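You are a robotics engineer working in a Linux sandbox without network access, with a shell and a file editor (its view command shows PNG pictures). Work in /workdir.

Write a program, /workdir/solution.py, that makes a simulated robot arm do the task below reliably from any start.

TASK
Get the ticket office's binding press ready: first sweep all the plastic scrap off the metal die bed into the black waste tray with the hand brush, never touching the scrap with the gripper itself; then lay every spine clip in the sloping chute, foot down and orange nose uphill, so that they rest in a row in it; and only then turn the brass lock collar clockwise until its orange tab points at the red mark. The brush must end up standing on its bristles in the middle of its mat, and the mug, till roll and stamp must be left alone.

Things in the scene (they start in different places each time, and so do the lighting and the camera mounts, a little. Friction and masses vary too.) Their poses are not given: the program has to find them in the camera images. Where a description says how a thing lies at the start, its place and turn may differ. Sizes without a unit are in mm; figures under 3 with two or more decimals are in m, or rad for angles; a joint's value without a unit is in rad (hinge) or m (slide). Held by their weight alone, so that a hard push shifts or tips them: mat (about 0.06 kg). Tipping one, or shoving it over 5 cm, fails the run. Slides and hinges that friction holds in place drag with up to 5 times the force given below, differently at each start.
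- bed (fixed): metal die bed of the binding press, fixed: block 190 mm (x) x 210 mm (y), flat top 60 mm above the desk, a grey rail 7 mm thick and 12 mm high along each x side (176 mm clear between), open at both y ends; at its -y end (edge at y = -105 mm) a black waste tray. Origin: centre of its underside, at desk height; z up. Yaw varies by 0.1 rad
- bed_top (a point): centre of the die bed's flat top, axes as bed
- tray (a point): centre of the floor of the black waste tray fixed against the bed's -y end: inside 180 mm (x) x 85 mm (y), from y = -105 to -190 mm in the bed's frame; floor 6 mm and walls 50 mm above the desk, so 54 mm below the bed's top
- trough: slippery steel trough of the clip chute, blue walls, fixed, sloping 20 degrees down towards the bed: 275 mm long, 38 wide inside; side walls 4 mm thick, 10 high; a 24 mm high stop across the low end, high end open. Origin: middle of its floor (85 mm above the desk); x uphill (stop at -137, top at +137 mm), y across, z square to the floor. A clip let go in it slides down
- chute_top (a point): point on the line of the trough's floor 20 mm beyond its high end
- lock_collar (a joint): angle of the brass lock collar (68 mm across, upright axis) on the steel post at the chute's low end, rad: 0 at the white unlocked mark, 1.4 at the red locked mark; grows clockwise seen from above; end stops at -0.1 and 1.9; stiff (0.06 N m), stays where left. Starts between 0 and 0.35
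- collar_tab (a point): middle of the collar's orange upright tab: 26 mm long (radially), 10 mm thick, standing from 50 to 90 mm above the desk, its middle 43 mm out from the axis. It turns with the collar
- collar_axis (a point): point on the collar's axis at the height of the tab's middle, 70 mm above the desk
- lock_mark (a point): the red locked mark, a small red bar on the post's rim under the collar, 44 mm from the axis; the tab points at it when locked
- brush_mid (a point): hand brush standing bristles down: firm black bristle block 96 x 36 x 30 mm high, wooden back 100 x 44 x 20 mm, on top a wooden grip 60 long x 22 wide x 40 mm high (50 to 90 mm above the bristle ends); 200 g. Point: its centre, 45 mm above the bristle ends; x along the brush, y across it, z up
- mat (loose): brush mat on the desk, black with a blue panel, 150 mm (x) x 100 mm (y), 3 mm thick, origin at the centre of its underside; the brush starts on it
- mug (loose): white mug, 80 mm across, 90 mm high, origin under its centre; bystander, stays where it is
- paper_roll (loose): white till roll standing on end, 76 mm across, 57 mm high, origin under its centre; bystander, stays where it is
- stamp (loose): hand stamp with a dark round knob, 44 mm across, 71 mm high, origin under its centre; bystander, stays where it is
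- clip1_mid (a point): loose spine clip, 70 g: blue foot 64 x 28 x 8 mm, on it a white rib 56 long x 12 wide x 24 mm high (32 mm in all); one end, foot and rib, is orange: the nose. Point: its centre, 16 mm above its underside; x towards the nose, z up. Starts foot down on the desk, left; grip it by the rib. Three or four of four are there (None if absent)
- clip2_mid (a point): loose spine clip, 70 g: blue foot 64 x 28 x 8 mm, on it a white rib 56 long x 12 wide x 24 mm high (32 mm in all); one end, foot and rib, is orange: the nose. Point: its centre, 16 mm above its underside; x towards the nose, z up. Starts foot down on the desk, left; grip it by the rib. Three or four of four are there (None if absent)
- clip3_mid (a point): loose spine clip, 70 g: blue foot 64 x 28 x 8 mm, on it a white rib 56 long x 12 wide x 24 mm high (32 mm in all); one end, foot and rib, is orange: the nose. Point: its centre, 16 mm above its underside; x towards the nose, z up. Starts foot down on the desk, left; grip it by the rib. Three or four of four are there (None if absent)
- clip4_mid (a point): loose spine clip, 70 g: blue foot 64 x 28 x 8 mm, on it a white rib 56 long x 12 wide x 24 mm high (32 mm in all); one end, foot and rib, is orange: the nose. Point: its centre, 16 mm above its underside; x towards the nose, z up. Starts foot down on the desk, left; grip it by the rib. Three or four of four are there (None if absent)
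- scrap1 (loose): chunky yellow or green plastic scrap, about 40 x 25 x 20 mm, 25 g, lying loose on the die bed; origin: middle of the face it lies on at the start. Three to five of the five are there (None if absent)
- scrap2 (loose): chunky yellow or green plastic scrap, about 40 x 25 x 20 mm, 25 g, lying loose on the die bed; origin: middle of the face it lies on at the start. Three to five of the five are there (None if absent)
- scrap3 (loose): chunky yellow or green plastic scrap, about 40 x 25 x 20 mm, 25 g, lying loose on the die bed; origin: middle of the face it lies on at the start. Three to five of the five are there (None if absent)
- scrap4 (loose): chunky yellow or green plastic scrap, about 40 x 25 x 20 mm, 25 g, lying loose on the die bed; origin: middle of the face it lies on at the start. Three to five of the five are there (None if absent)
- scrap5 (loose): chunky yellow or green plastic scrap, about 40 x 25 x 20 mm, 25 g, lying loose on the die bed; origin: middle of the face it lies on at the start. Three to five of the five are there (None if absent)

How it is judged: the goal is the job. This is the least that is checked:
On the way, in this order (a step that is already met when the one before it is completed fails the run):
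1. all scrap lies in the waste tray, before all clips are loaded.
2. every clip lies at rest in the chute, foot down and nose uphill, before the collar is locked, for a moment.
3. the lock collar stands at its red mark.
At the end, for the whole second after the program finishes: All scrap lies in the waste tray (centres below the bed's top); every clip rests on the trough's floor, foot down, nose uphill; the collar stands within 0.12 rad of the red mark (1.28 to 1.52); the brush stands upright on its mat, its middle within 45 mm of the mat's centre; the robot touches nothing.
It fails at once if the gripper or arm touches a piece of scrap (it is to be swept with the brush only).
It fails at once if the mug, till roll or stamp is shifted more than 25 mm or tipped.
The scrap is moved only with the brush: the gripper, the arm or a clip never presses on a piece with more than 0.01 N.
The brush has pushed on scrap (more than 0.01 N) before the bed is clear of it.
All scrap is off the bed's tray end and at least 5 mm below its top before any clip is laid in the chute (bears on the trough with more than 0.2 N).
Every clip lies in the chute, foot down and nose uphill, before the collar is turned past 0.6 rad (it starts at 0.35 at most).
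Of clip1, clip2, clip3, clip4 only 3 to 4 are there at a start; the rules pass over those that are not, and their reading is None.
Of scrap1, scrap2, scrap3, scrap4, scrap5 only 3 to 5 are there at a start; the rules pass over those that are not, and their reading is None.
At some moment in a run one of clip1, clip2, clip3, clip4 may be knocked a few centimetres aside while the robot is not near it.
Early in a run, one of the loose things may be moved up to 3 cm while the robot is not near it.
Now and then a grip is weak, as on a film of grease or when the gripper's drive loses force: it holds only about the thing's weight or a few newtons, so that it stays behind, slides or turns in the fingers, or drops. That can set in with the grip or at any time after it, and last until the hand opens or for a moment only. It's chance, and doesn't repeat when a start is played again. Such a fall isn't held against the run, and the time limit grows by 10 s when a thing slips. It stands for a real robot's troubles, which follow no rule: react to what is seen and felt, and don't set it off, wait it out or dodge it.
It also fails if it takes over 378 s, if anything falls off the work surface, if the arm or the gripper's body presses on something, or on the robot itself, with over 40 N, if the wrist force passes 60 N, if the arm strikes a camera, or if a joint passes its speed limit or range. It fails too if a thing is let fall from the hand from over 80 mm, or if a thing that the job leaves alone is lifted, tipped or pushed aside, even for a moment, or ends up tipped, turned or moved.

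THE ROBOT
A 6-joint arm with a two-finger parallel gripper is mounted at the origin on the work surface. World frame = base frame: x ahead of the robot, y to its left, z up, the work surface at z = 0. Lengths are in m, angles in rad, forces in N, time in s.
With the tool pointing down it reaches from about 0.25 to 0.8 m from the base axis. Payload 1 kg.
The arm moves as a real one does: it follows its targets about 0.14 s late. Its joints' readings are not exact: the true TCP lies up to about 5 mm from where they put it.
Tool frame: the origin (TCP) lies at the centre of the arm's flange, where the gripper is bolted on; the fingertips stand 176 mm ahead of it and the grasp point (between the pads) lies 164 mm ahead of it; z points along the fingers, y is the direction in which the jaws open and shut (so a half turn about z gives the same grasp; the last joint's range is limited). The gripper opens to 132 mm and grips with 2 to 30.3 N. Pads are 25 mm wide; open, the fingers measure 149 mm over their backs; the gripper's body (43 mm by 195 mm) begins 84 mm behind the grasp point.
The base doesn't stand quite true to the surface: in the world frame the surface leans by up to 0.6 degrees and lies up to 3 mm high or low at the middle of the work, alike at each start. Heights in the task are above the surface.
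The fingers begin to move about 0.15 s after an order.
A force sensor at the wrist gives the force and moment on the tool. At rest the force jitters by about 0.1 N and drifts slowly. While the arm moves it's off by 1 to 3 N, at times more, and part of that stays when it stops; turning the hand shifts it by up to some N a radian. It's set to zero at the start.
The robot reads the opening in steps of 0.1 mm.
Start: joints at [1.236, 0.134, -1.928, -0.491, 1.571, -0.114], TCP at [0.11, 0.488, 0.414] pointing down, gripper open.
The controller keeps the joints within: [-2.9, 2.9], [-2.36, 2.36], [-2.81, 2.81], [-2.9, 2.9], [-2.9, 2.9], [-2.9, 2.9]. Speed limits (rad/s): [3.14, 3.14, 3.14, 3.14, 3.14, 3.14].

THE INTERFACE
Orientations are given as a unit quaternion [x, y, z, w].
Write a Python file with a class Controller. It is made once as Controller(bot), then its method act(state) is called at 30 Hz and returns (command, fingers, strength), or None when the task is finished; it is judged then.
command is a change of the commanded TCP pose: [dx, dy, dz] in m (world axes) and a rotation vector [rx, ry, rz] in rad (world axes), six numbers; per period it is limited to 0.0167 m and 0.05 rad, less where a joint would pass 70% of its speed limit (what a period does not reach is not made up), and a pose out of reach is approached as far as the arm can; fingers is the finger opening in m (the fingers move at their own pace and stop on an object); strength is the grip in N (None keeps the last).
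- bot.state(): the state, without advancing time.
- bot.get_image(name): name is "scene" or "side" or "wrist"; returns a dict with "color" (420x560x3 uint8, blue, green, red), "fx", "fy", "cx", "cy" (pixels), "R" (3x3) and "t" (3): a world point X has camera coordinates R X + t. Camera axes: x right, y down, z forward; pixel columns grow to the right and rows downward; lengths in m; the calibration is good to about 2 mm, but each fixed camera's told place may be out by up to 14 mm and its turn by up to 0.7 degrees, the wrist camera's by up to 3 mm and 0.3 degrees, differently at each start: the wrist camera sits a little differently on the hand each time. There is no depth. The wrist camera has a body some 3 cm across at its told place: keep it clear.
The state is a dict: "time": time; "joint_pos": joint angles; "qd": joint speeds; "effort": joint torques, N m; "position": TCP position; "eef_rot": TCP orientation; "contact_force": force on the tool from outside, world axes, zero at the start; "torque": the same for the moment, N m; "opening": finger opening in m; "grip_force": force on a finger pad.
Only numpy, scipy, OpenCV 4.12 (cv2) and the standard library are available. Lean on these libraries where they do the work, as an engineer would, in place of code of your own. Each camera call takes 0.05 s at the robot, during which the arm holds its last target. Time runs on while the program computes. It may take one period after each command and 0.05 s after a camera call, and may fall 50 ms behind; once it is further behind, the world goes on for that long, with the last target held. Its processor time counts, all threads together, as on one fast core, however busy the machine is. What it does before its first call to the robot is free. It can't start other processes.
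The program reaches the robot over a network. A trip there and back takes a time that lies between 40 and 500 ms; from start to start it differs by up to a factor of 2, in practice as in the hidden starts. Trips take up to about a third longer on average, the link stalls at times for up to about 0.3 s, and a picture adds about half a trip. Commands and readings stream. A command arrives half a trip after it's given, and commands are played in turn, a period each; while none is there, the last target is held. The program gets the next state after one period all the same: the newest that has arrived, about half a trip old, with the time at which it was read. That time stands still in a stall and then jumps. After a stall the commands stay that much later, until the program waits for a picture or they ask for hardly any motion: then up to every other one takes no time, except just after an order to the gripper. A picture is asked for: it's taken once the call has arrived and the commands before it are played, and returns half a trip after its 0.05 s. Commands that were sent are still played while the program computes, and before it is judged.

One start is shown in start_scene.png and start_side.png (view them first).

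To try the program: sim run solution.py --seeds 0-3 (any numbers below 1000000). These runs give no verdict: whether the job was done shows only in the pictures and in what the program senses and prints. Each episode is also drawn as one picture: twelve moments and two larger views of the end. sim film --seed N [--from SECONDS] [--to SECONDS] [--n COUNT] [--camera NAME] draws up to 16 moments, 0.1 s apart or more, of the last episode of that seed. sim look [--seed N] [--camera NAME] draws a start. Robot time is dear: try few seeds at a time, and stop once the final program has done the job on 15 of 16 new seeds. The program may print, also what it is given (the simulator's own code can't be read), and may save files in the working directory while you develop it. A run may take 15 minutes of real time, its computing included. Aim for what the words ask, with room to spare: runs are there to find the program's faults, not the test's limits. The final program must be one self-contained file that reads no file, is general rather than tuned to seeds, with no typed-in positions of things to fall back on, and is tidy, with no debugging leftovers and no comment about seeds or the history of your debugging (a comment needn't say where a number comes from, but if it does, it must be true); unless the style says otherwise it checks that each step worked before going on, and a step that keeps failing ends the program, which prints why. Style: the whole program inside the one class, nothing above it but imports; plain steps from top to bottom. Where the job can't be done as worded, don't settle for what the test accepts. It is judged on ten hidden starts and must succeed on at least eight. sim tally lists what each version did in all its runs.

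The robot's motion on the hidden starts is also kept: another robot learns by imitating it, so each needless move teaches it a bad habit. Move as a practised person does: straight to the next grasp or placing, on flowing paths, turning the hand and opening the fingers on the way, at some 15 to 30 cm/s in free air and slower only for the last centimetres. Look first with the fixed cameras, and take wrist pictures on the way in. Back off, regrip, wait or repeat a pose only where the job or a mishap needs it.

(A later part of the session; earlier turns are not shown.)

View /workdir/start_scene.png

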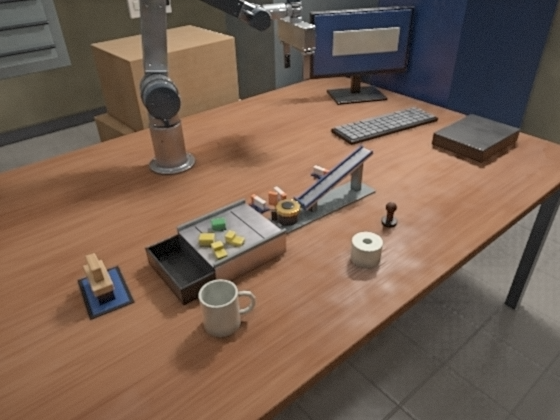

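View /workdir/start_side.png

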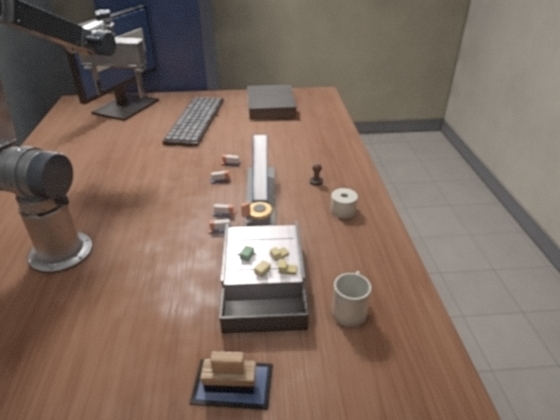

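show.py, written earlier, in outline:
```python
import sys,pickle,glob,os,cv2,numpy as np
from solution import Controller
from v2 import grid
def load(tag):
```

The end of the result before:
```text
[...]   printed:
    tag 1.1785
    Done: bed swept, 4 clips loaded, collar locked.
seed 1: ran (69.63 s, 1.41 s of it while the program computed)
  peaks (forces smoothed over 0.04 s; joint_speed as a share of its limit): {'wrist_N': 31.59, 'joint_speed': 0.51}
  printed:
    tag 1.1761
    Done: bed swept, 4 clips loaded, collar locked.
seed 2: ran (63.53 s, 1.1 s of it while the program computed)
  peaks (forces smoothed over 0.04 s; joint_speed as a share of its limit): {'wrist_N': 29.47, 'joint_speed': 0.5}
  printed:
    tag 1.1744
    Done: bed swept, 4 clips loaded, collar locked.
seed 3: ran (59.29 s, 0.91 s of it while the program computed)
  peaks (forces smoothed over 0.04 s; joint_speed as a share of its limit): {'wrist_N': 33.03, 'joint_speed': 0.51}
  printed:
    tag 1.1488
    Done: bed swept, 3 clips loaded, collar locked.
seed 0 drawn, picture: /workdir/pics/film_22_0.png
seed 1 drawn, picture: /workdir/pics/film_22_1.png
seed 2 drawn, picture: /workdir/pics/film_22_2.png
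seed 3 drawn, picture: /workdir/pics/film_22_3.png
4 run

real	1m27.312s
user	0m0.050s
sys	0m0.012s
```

```bash
cd /workdir; python3 show.py 1.1761 pf 3 4 5 8 9 10 11 12 13 14 15 16 17 18 19 20 2>&1 || python3 show.py 1.1761 f 3 4 5 8 9 10 11 12 13 14 15 16 17 18; for t in 1.1785 1.1744 1.1488; do echo; python3 - <<E
from show import *
P,L=load('$t'); phases([l for l in L if 'lock' in l[3] or 'lay' in l[3]])
for p in P[3:]: print(p['who'],' '.join('%s:%.2f'%(n,sc) for w,n,T,sc,_ in p['fits']),end=' || ')
E
done | grep -v travel | cut -c1-900
```

View /workdir/z.png

View /workdir/pics/film_22_1.png

```text
  0.00 clear_bed/take_brush/travel/move                     F [-3.5 -0.4 -0.9] open 131.7..60.1 grip 0.0..0.0 [ 557.4 -444.2  143. ] [3.6 0. ]
  6.46 clear_bed/take_brush/move                            F [-4.2  0.8  0. ] open 60.1..60.1 grip 0.0..0.0 [ 537.2 -437.2   73. ] [3.1 0. ]
  8.20 clear_bed/take_brush/grip                            F [-3.9  0.8  0.8] open 60.1..23.9 grip 0.0..0.0 [ 537.2 -437.2   73. ] [3.1 0. ]
  8.98 clear_bed/sweep_bed/travel/move                      F [-4.5  1.   3.7] open 21.9..21.9 grip 16.0..16.0 [623.3 -82.1 180. ] [ 5.4 -0. ]
 10.83 clear_bed/sweep_bed/move                             F [-3.7 -0.6 -3.3] open 21.9..21.9 grip 16.0..16.0 [ 561.6 -246.4  160. ] [ 5.3 -0. ]
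 17.43 clear_bed/put_brush_back/travel/move                 F [-3.8 -1.8 -3. ] open 21.9..21.9 grip 16.0..16.0 [ 541.4 -442.3  115. ] [ 4.2 -0. ]
 19.27 clear_bed/put_brush_back/move                        F [-3.6 -0.4 -1.8] open 21.9..21.9 grip 16.0..16.0 [ 541.7 -442.4   73. ] [ 4.2 -0. ]
 20.79 clear_bed/put_brush_back/release/wait                F [-3.8 -1.2 -2.2] open 21.9..21.9 grip 16.0..16.0 [ 541.7 -442.4   73. ] [ 4.2 -0. ]
 21.15 clear_bed/put_brush_back/move                        F [-3.1  0.  -2.4] open 21.9..43.8 grip 0.0..0.0 [ 541.7 -442.4  128. ] [ 4.2 -0. ]
 21.72 load_chute/take_clip/travel/move                     F [-4.3 -0.7  0.3] open 44.4..40.0 grip 0.0..0.0 [450.9 122.2  26. ] [34.7  0. ]
 26.72 load_chute/take_clip/grip                            F [-2.6 -0.4 -0.3] open 40.0..17.6 grip 0.0..0.0 [450.9 122.2  26. ] [34.7  0. ]
 27.47 load_chute/lay_clip/travel/move                      F [-5.4  2.  -1.4] open 11.9..11.9 grip 12.0..12.0 [609.6  93.4 119.9] [-91.2  20. ]
 29.71 load_chute/lay_clip/move                             F [-3.8  3.5 -0.3] open 11.9..11.9 grip 12.0..12.0 [612.2 109.1  78.6] [-90.9  20. ]
 31.22 load_chute/lay_clip/release/wait                     F [-4.   3.6 -0.4] open 11.9..11.9 grip 12.0..12.0 [612.2 109.1  78.6] [-90.9  20. ]
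 31.55 load_chute/lay_clip/move                             F [-3.8  3.6  0.9] open 11.9..22.0 grip 0.0..0.0 [611.9  92.  125.5] [-90.9  20. ]
 32.27 load_chute/take_clip/travel/move                     F [-5.   2.8  0.4] open 22.0..40.0 grip 0.0..0.0 [373.5 216.2  26. ] [5.4 0. ]
 36.47 load_chute/take_clip/grip                            F [-3.8 -0.   0.4] open 40.0..15.7 grip 0.0..0.0 [373.5 216.2  26. ] [5.4 0. ]
 37.20 load_chute/lay_clip/travel/move                      F [-4.6  3.8  0.6] open 11.9..11.9 grip 12.0..12.0 [613.2 169.2 100.5] [-91.  20.]
 39.42 load_chute/lay_clip/release/wait                     F [-4.3  4.5 -0.1] open 11.9..11.9 grip 12.0..12.0 [613.2 169.2 100.5] [-91.  20.]
 39.82 load_chute/lay_clip/move                             F [-4.1  3.4  0. ] open 11.9..21.9 grip 0.0..0.0 [612.9 152.1 147.4] [-91.  20.]
 40.49 load_chute/take_clip/travel/move                     F [-5.9  2.   0.1] open 21.9..40.0 grip 0.0..0.0 [467.8 337.6  26. ] [-31.4   0. ]
 44.38 load_chute/take_clip/grip                            F [-4.8  2.4  0.1] open 40.0..17.6 grip 0.0..0.0 [467.8 337.6  26. ] [-31.4   0. ]
 45.10 load_chute/lay_clip/travel/move                      F [-4.9  0.9  3.1] open 11.9..11.9 grip 12.0..12.0 [614.4 228.7 122.3] [ 89. -20.]
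 47.80 load_chute/lay_clip/release/wait                     F [ 1.  -1.1 -1. ] open 11.9..11.9 grip 12.0..12.0 [614.4 228.7 122.3] [ 89. -20.]
 48.11 load_chute/lay_clip/move                             F [ 0.7 -0.8 -1.5] open 11.9..22.0 grip 0.0..0.0 [614.1 211.6 169.3] [ 89. -20.]
 48.80 load_chute/take_clip/travel/move                     F [-4.5  0.4 -0.4] open 22.0..40.0 grip 0.0..0.0 [402.2 372.   26. ] [15.6  0. ]
 52.96 load_chute/take_clip/grip                            F [-3.4 -0.4  0.5] open 40.0..17.6 grip 0.0..0.0 [402.2 372.   26. ] [15.6  0. ]
 53.77 load_chute/lay_clip/travel/move                      F [-4.1 -0.3 -0.9] open 11.9..11.9 grip 12.0..12.0 [615.7 286.  144.2] [ 89. -20.]
 55.72 load_chute/lay_clip/release/wait                     F [ 0.5  0.1 -1.9] open 11.9..11.9 grip 12.0..12.0 [615.7 286.  144.2] [ 89. -20.]
 56.06 load_chute/lay_clip/move                             F [ 0.8 -0.3 -1.2] open 11.9..22.0 grip 0.0..0.0 [615.4 268.9 191.2] [ 89. -20.]
 56.77 lock_collar/travel/move                              F [ 1.3 -2.   0.7] open 22.0..36.0 grip 0.0..0.0 [571.6  -2.8 126. ] [35.  0.]
 58.88 lock_collar/move                                     F [-2.4 -2.3 -0.2] open 36.0..28.0 grip 0.0..0.0 [576.2  -3.6  86. ] [42.1  0. ]
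 60.48 lock_collar/grip                                     F [-1.7 -1.6 -0.4] open 28.0..11.2 grip 0.0..0.0 [576.2  -3.6  86. ] [42.1  0. ]
 61.21 lock_collar/move                                     F [-23.4   0.8  25.2] open 10.0..11.4 grip 14.0..14.4 [573.2  53.1  86. ] [-36.1   0. ]
 62.67 lock_collar/release/wait                             F [-21.    1.2  24.7] open 11.4..11.2 grip 14.0..14.0 [573.2  53.1  86. ] [-36.1   0. ]
 63.12 lock_collar/move                                     F [-10.    4.7  11. ] open 11.2..28.0 grip 0.0..0.0 [571.5  50.4  86. ] [-31.2   0. ]
 65.30 lock_collar/grip                                     F [-4.8  1.8 -0.3] open 28.0..11.2 grip 0.0..0.0 [571.5  50.4  86. ] [-31.2   0. ]
 66.00 lock_collar/move                                     F [-6.6  3.5  4.6] open 9.9..9.9 grip 14.0..14.0 [573.5  53.4  86. ] [-35.8   0. ]
 66.44 lock_collar/release/wait                             F [-6.8  8.2 11.7] open 9.9..10.4 grip 14.0..14.3 [573.5  53.4  86. ] [-35.8   0. ]
 66.79 lock_collar/move                                     F [-7.6  8.9 10.9] open 10.4..24.0 grip 0.0..0.0 [573.5  53.4 126. ] [-35.8   0. ]
 67.43                                                      F [-4.1  1.2 -0.3] open 24.0..24.0 grip 0.0..0.0 [573.5  53.4 126. ] [-35.8   0. ]
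3 7.1 wrist take_brush mat 541.4 -442.3 0.0 0.07 s0.69 | brush 537.5 -442.8 3.0 -0.08 s0.47 | brush 537.4 -437.0 3.0 0.05 s0.56 | brush 536.4 -430.8 3.0 0.22 s0.44
4 11.5 wrist sweep_bed brush 619.2 -90.1 101.0 0.09 s0.57 | bed 586.8 -143.7 0.0 0.09 s0.68 | chute 611.9 205.5 0.0 1.55 s0.75
5 18.1 wrist sweep_bed brush 563.3 -246.0 82.9 0.09 s0.57 | bed 586.7 -142.8 0.0 0.09 s0.76
8 25.6 wrist take_clip clip 372.5 218.2 0.0 -2.88 s0.45 | clip 412.6 367.3 0.0 -0.10 s0.69 | clip 490.1 298.3 0.0 -0.57 s0.54 | clip 450.7 121.8 0.0 -2.50 s0.62 | clip 487.3 297.4 0.0 -0.39 s0.69 | clip 487.5 297.3 0.0 -0.39 s0.69 | clip 474.6 303.3 0.0 2.83 s0.52 | clip 487.5 297.3 0.0 -0.39 s0.69 | clip 372.7 216.6 0.0 -3.05 s0.57 | clip 386.8 217.9 0.0 0.07 s0.48 | clip 372.6 216.6 0.0 -3.06 s0.57 | clip 372.7 216.6 0.0 -3.05 s0.57
9 30.4 wrist lay_clip chute 614.0 205.6 0.0 1.56 s0.69
10 33.0 wrist lay_clip clip 612.1 107.5 49.3 1.55 s0.74 | chute 613.9 206.0 0.0 1.55 s0.70
11 35.4 wrist take_clip clip 411.8 365.3 0.0 0.02 s0.71 | clip 487.8 297.8 0.0 -0.42 s0.70 | clip 373.5 216.4 0.0 -3.05 s0.63
12 41.2 wrist lay_clip clip 612.8 166.7 70.8 1.55 s0.71 | chute 614.2 204.6 0.0 1.55 s0.73
13 43.2 wrist take_clip clip 403.4 372.6 0.0 0.17 s0.43 | clip 482.3 305.6 0.0 -0.55 s0.27 | clip 468.2 337.7 0.0 -0.55 s0.65 | clip 468.2 337.6 0.0 -0.54 s0.65 | clip 456.4 344.2 0.0 2.63 s0.45 | clip 468.2 337.7 0.0 -0.55 s0.65
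14 49.5 wrist lay_clip clip 614.4 225.0 92.3 1.55 s0.75 | chute 614.6 201.9 0.0 1.55 s0.76
15 51.8 wrist take_clip clip 403.4 372.6 0.0 0.17 s0.50 | clip 401.9 372.6 0.0 0.26 s0.61 | clip 401.9 372.5 0.0 0.26 s0.61 | clip 388.3 368.9 0.0 -2.89 s0.41 | clip 401.9 372.6 0.0 0.26 s0.61
16 57.5 wrist lay_clip clip 615.1 285.3 115.2 1.56 s0.72 | chute 613.6 200.1 0.0 1.54 s0.75
17 59.6 wrist see_tab chute 612.7 204.0 0.0 1.55 s0.73 | tab 609.5 26.6 0.0 -2.41 s0.67
18 64.4 wrist see_tab chute 612.4 204.3 0.0 1.56 s0.76 | tab 610.0 27.1 0.0 2.60 s0.70
19 68.1 wrist see_tab chute 612.3 204.9 0.0 1.56 s0.76 | tab 609.9 27.2 0.0 2.56 s0.69
Traceback (most recent call last):
  File "/workdir/show.py", line 25, in <module>
    p=P[i]; img=p['color'].copy()
      ~^^^
IndexError: list index out of range
3 7.1 wrist take_brush mat 541.4 -442.3 0.0 0.07 s0.69 | brush 537.5 -442.8 3.0 -0.08 s0.47 | brush 537.4 -437.0 3.0 0.05 s0.56 | brush 536.4 -430.8 3.0 0.22 s0.44
4 11.5 wrist sweep_bed brush 619.2 -90.1 101.0 0.09 s0.57 | bed 586.8 -143.7 0.0 0.09 s0.68 | chute 611.9 205.5 0.0 1.55 s0.75
5 18.1 wrist sweep_bed brush 563.3 -246.0 82.9 0.09 s0.57 | bed 586.7 -142.8 0.0 0.09 s0.76
8 25.6 wrist take_clip clip 372.5 218.2 0.0 -2.88 s0.45 | clip 412.6 367.3 0.0 -0.10 s0.69 | clip 490.1 298.3 0.0 -0.57 s0.54 | clip 450.7 121.8 0.0 -2.50 s0.62 | clip 487.3 297.4 0.0 -0.39 s0.69 | clip 487.5 297.3 0.0 -0.39 s0.69 | clip 474.6 303.3 0.0 2.83 s0.52 | clip 487.5 297.3 0.0 -0.39 s0.69 | clip 372.7 216.6 0.0 -3.05 s0.57 | clip 386.8 217.9 0.0 0.07 s0.48 | clip 372.6 216.6 0.0 -3.06 s0.57 | clip 372.7 216.6 0.0 -3.05 s0.57
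9 30.4 wrist lay_clip chute 614.0 205.6 0.0 1.56 s0.69
10 33.0 wrist lay_clip clip 612.1 107.5 49.3 1.55 s0.74 | chute 613.9 206.0 0.0 1.55 s0.70
11 35.4 wrist take_clip clip 411.8 365.3 0.0 0.02 s0.71 | clip 487.8 297.8 0.0 -0.42 s0.70 | clip 373.5 216.4 0.0 -3.05 s0.63
12 41.2 wrist lay_clip clip 612.8 166.7 70.8 1.55 s0.71 | chute 614.2 204.6 0.0 1.55 s0.73
13 43.2 wrist take_clip clip 403.4 372.6 0.0 0.17 s0.43 | clip 482.3 305.6 0.0 -0.55 s0.27 | clip 468.2 337.7 0.0 -0.55 s0.65 | clip 468.2 337.6 0.0 -0.54 s0.65 | clip 456.4 344.2 0.0 2.63 s0.45 | clip 468.2 337.7 0.0 -0.55 s0.65
14 49.5 wrist lay_clip clip 614.4 225.0 92.3 1.55 s0.75 | chute 614.6 201.9 0.0 1.55 s0.76
15 51.8 wrist take_clip clip 403.4 372.6 0.0 0.17 s0.50 | clip 401.9 372.6 0.0 0.26 s0.61 | clip 401.9 372.5 0.0 0.26 s0.61 | clip 388.3 368.9 0.0 -2.89 s0.41 | clip 401.9 372.6 0.0 0.26 s0.61
16 57.5 wrist lay_clip clip 615.1 285.3 115.2 1.56 s0.72 | chute 613.6 200.1 0.0 1.54 s0.75
17 59.6 wrist see_tab chute 612.7 204.0 0.0 1.55 s0.73 | tab 609.5 26.6 0.0 -2.41 s0.67
18 64.4 wrist see_tab chute 612.4 204.3 0.0 1.56 s0.76 | tab 610.0 27.1 0.0 2.60 s0.70

 29.23 load_chute/lay_clip/move                             F [-1.9  0.8  1.4] open 11.9..11.9 grip 12.0..12.0 [559.  206.6  78.6] [ 92.7 -20. ]
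 30.84 load_chute/lay_clip/release/wait                     F [-1.4  0.   1.1] open 11.9..11.9 grip 12.0..12.0 [559.  206.6  78.6] [ 92.7 -20. ]
 31.21 load_chute/lay_clip/move                             F [-0.9  0.4  2.1] open 11.9..22.0 grip 0.0..0.0 [559.8 189.5 125.5] [ 92.7 -20. ]
 38.81 load_chute/lay_clip/release/wait                     F [-0.1 -7.7 -2. ] open 11.9..11.9 grip 12.0..12.0 [556.2 265.4 100.5] [-87.3  20. ]
 39.15 load_chute/lay_clip/move                             F [-0.4 -7.5 -2. ] open 11.9..22.0 grip 0.0..0.0 [557.  248.3 147.4] [-87.3  20. ]
 46.66 load_chute/lay_clip/release/wait                     F [-1.1 -7.4 -1.4] open 11.9..11.9 grip 12.0..12.0 [553.3 327.  122.3] [-87.3  20. ]
 47.03 load_chute/lay_clip/move                             F [-0.7 -7.6 -2.3] open 11.9..22.0 grip 0.0..0.0 [554.1 309.9 169.3] [-87.3  20. ]
 54.64 load_chute/lay_clip/release/wait                     F [-2.   1.1  0.4] open 11.9..11.9 grip 12.0..12.0 [550.9 385.8 144.2] [ 92.7 -20. ]
 55.03 load_chute/lay_clip/move                             F [-1.   0.1  1.6] open 11.9..22.0 grip 0.0..0.0 [551.7 368.7 191.2] [ 92.7 -20. ]
 57.83 lock_collar/move                                     F [ 3.1 -1.3  1.2] open 36.0..28.0 grip 0.0..0.0 [523.2 102.3  86. ] [30.9  0. ]
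 59.46 lock_collar/grip                                     F [ 3.1 -1.7 -0. ] open 28.0..14.8 grip 0.0..0.0 [523.2 102.3  86. ] [30.9  0. ]
 60.08 lock_collar/move                                     F [-11.2  -7.9  25.2] open 9.9..10.4 grip 13.9..14.0 [523.7 149.4  86. ] [-32.3   0. ]
 61.45 lock_collar/release/wait                             F [11.3 -5.9 -2.6] open 10.4..10.4 grip 14.0..14.0 [523.7 149.4  86. ] [-32.3   0. ]
 61.83 lock_collar/move                                     F [ 9.  -7.7 -0. ] open 10.4..24.0 grip 0.0..0.0 [523.7 149.4 126. ] [-32.3   0. ]
take_brush mat:0.75 brush:0.44 brush:0.44 brush:0.34 || sweep_bed brush:0.50 bed:0.72 chute:0.61 || sweep_bed brush:0.55 bed:0.77 || put_brush_back brush:0.56 mat:0.79 || put_brush_back brush:0.55 || take_clip clip:0.36 clip:0.00 clip:0.73 clip:0.47 clip:0.69 clip:0.53 clip:0.69 clip:0.69 clip:0.53 clip:0.53 clip:0.41 clip:0.53 clip:0.00 clip:0.00 clip:0.29 clip:0.29 || lay_clip chute:0.77 || lay_clip clip:0.78 chute:0.78 || take_clip clip:0.59 clip:0.73 clip:0.43 clip:0.69 clip:0.69 clip:0.53 clip:0.69 || lay_clip clip:0.74 chute:0.77 || take_clip clip:0.68 clip:0.67 || lay_clip clip:0.74 chute:0.77 || take_clip clip:0.72 || lay_clip clip:0.76 chute:0.74 || see_tab chute:0.75 tab:0.68 || see_tab chute:0.78 tab:0.67 || 
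 28.12 load_chute/lay_clip/move                             F [-1.1 -0.9 -0.3] open 11.9..11.9 grip 5.4..12.0 [591.5 118.7  78.6] [ 84.8 -20. ]
 29.68 load_chute/lay_clip/release/wait                     F [-0.6 -4.3  5.5] open 11.9..11.9 grip 12.0..12.0 [591.5 118.7  78.6] [ 84.8 -20. ]
 29.97 load_chute/lay_clip/move                             F [-2.6 -5.6 12.4] open 11.9..22.0 grip 0.0..0.0 [590.  101.7 125.5] [ 84.8 -20. ]
 37.59 load_chute/lay_clip/release/wait                     F [-2.4  0.6 -0.1] open 11.9..11.9 grip 12.0..12.0 [597.  179.2 100.5] [-95.4  20. ]
 37.96 load_chute/lay_clip/move                             F [-2.1  0.4 -0.9] open 11.9..21.9 grip 0.0..0.0 [595.4 162.2 147.4] [-95.4  20. ]
 45.39 load_chute/lay_clip/release/wait                     F [-0.3 -0.8 -1.6] open 11.9..11.9 grip 12.0..12.0 [601.1 239.  122.3] [ 84.8 -20. ]
 45.76 load_chute/lay_clip/move                             F [-0.5  0.2 -1.1] open 11.9..22.0 grip 0.0..0.0 [599.5 221.9 169.3] [ 84.8 -20. ]
 53.08 load_chute/lay_clip/release/wait                     F [-2.6  0.4 -0.5] open 11.9..11.9 grip 12.0..12.0 [607.9 297.5 144.2] [-95.3  20. ]
 53.52 load_chute/lay_clip/move                             F [-2.1  1.  -1.1] open 11.9..22.0 grip 0.0..0.0 [606.3 280.5 191.2] [-95.3  20. ]
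 56.97 lock_collar/move                                     F [-0.4 -1.6  1.4] open 36.0..28.0 grip 0.0..0.0 [541.2  22.2  86. ] [20.9  0. ]
 58.50 lock_collar/grip                                     F [-1.  -1.4 -0.3] open 28.0..11.2 grip 0.0..0.3 [541.2  22.2  86. ] [20.9  0. ]
 59.13 lock_collar/move                                     F [-18.   -2.5  24.6] open 9.9..10.0 grip 14.0..14.0 [548.9  67.2  86. ] [-40.2   0. ]
 60.44 lock_collar/release/wait                             F [ 9.2 -0.3 -2.1] open 10.0..10.0 grip 14.0..14.0 [548.9  67.2  86. ] [-40.2   0. ]
 60.82 lock_collar/move                                     F [ 6.8 -0.8 -2.6] open 10.0..24.0 grip 0.0..0.0 [548.9  67.2 126. ] [-40.2   0. ]
take_brush mat:0.71 brush:0.42 brush:0.62 brush:0.56 || sweep_bed brush:0.57 bed:0.67 chute:0.73 || sweep_bed brush:0.61 bed:0.77 || put_brush_back brush:0.50 mat:0.79 || put_brush_back brush:0.61 || take_clip clip:0.56 clip:0.00 clip:0.75 clip:0.70 || lay_clip chute:0.77 || lay_clip clip:0.78 chute:0.78 || take_clip clip:0.70 clip:0.71 clip:0.45 clip:0.73 clip:0.56 clip:0.73 clip:0.73 || lay_clip clip:0.70 chute:0.75 || take_clip clip:0.70 clip:0.69 || lay_clip clip:0.77 chute:0.78 || take_clip clip:0.71 || lay_clip clip:0.71 chute:0.74 || see_tab chute:0.77 tab:0.68 || see_tab chute:0.74 tab:0.68 || 
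 28.13 load_chute/lay_clip/move                             F [ 0.2 -1.7 -2.5] open 11.9..11.9 grip 12.0..12.0 [533.2 209.4  78.6] [-93.9  20. ]
 29.57 load_chute/lay_clip/release/wait                     F [-0.8 -1.  -2. ] open 11.9..11.9 grip 12.0..12.0 [533.2 209.4  78.6] [-93.9  20. ]
 29.93 load_chute/lay_clip/move                             F [-1.  -1.6 -1.2] open 11.9..22.0 grip 0.0..0.0 [532.  192.3 125.5] [-93.9  20. ]
 37.33 load_chute/lay_clip/release/wait                     F [ 0.8 -0.6  0.4] open 12.0..12.0 grip 12.0..12.0 [537.5 269.7 100.5] [ 86.2 -20. ]
 37.67 load_chute/lay_clip/move                             F [-0.7  0.6 -0.6] open 12.0..22.0 grip 0.0..0.0 [536.3 252.6 147.4] [ 86.2 -20. ]
 45.27 load_chute/lay_clip/release/wait                     F [-1.1 -1.5 -0.8] open 11.9..11.9 grip 12.0..12.0 [544.6 335.2 122.3] [-94.1  20. ]
 45.64 load_chute/lay_clip/move                             F [-3.3 -6.2  8.3] open 12.0..22.0 grip 0.0..0.0 [543.4 318.1 169.3] [-94.1  20. ]
 49.09 lock_collar/move                                     F [ 0.5 -1.3  0.9] open 36.0..28.0 grip 0.0..0.0 [491.6  99.2  86. ] [35.8  0. ]
 50.54 lock_collar/grip                                     F [ 0.4 -0.7  0.3] open 28.0..13.1 grip 0.0..0.0 [491.6  99.2  86. ] [35.8  0. ]
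 51.19 lock_collar/move                                     F [-19.3  -6.6  28.2] open 10.0..11.6 grip 14.0..14.1 [493.  153.7  86. ] [-38.8   0. ]
 52.74 lock_collar/release/wait                             F [-11.7   1.7  13.8] open 11.5..11.1 grip 13.9..13.9 [493.  153.7  86. ] [-38.8   0. ]
 53.08 lock_collar/move                                     F [-10.9   3.5  11.8] open 11.1..28.0 grip 0.0..0.0 [490.2 152.3  86. ] [-35.2   0. ]
 55.13 lock_collar/grip                                     F [-0.5 -1.9  0.4] open 28.0..16.5 grip 0.0..0.0 [490.2 152.3  86. ] [-35.2   0. ]
 55.77 lock_collar/move                                     F [-1.9  4.   1.9] open 10.2..10.2 grip 14.0..14.0 [491.9 154.6  86. ] [-38.8   0. ]
 56.22 lock_collar/release/wait                             F [-5.   6.3 10.1] open 10.2..10.7 grip 14.0..14.5 [491.9 154.6  86. ] [-38.8   0. ]
 56.60 lock_collar/move                                     F [-5.9  7.  11.4] open 10.7..24.0 grip 0.0..0.0 [491.9 154.6 126. ] [-38.8   0. ]
take_brush mat:0.70 brush:0.38 brush:0.53 brush:0.55 || sweep_bed brush:0.59 bed:0.65 chute:0.76 || sweep_bed brush:0.57 bed:0.73 || put_brush_back brush:0.63 mat:0.76 || put_brush_back brush:0.62 || take_clip clip:0.00 clip:0.65 clip:0.73 || lay_clip chute:0.75 || lay_clip clip:0.72 chute:0.74 || take_clip clip:0.73 clip:0.57 || lay_clip clip:0.80 chute:0.74 || take_clip clip:0.72 || lay_clip clip:0.73 chute:0.71 || see_tab chute:0.75 tab:0.74 || see_tab chute:0.78 tab:0.69 || see_tab chute:0.78 tab:0.69 ||
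```

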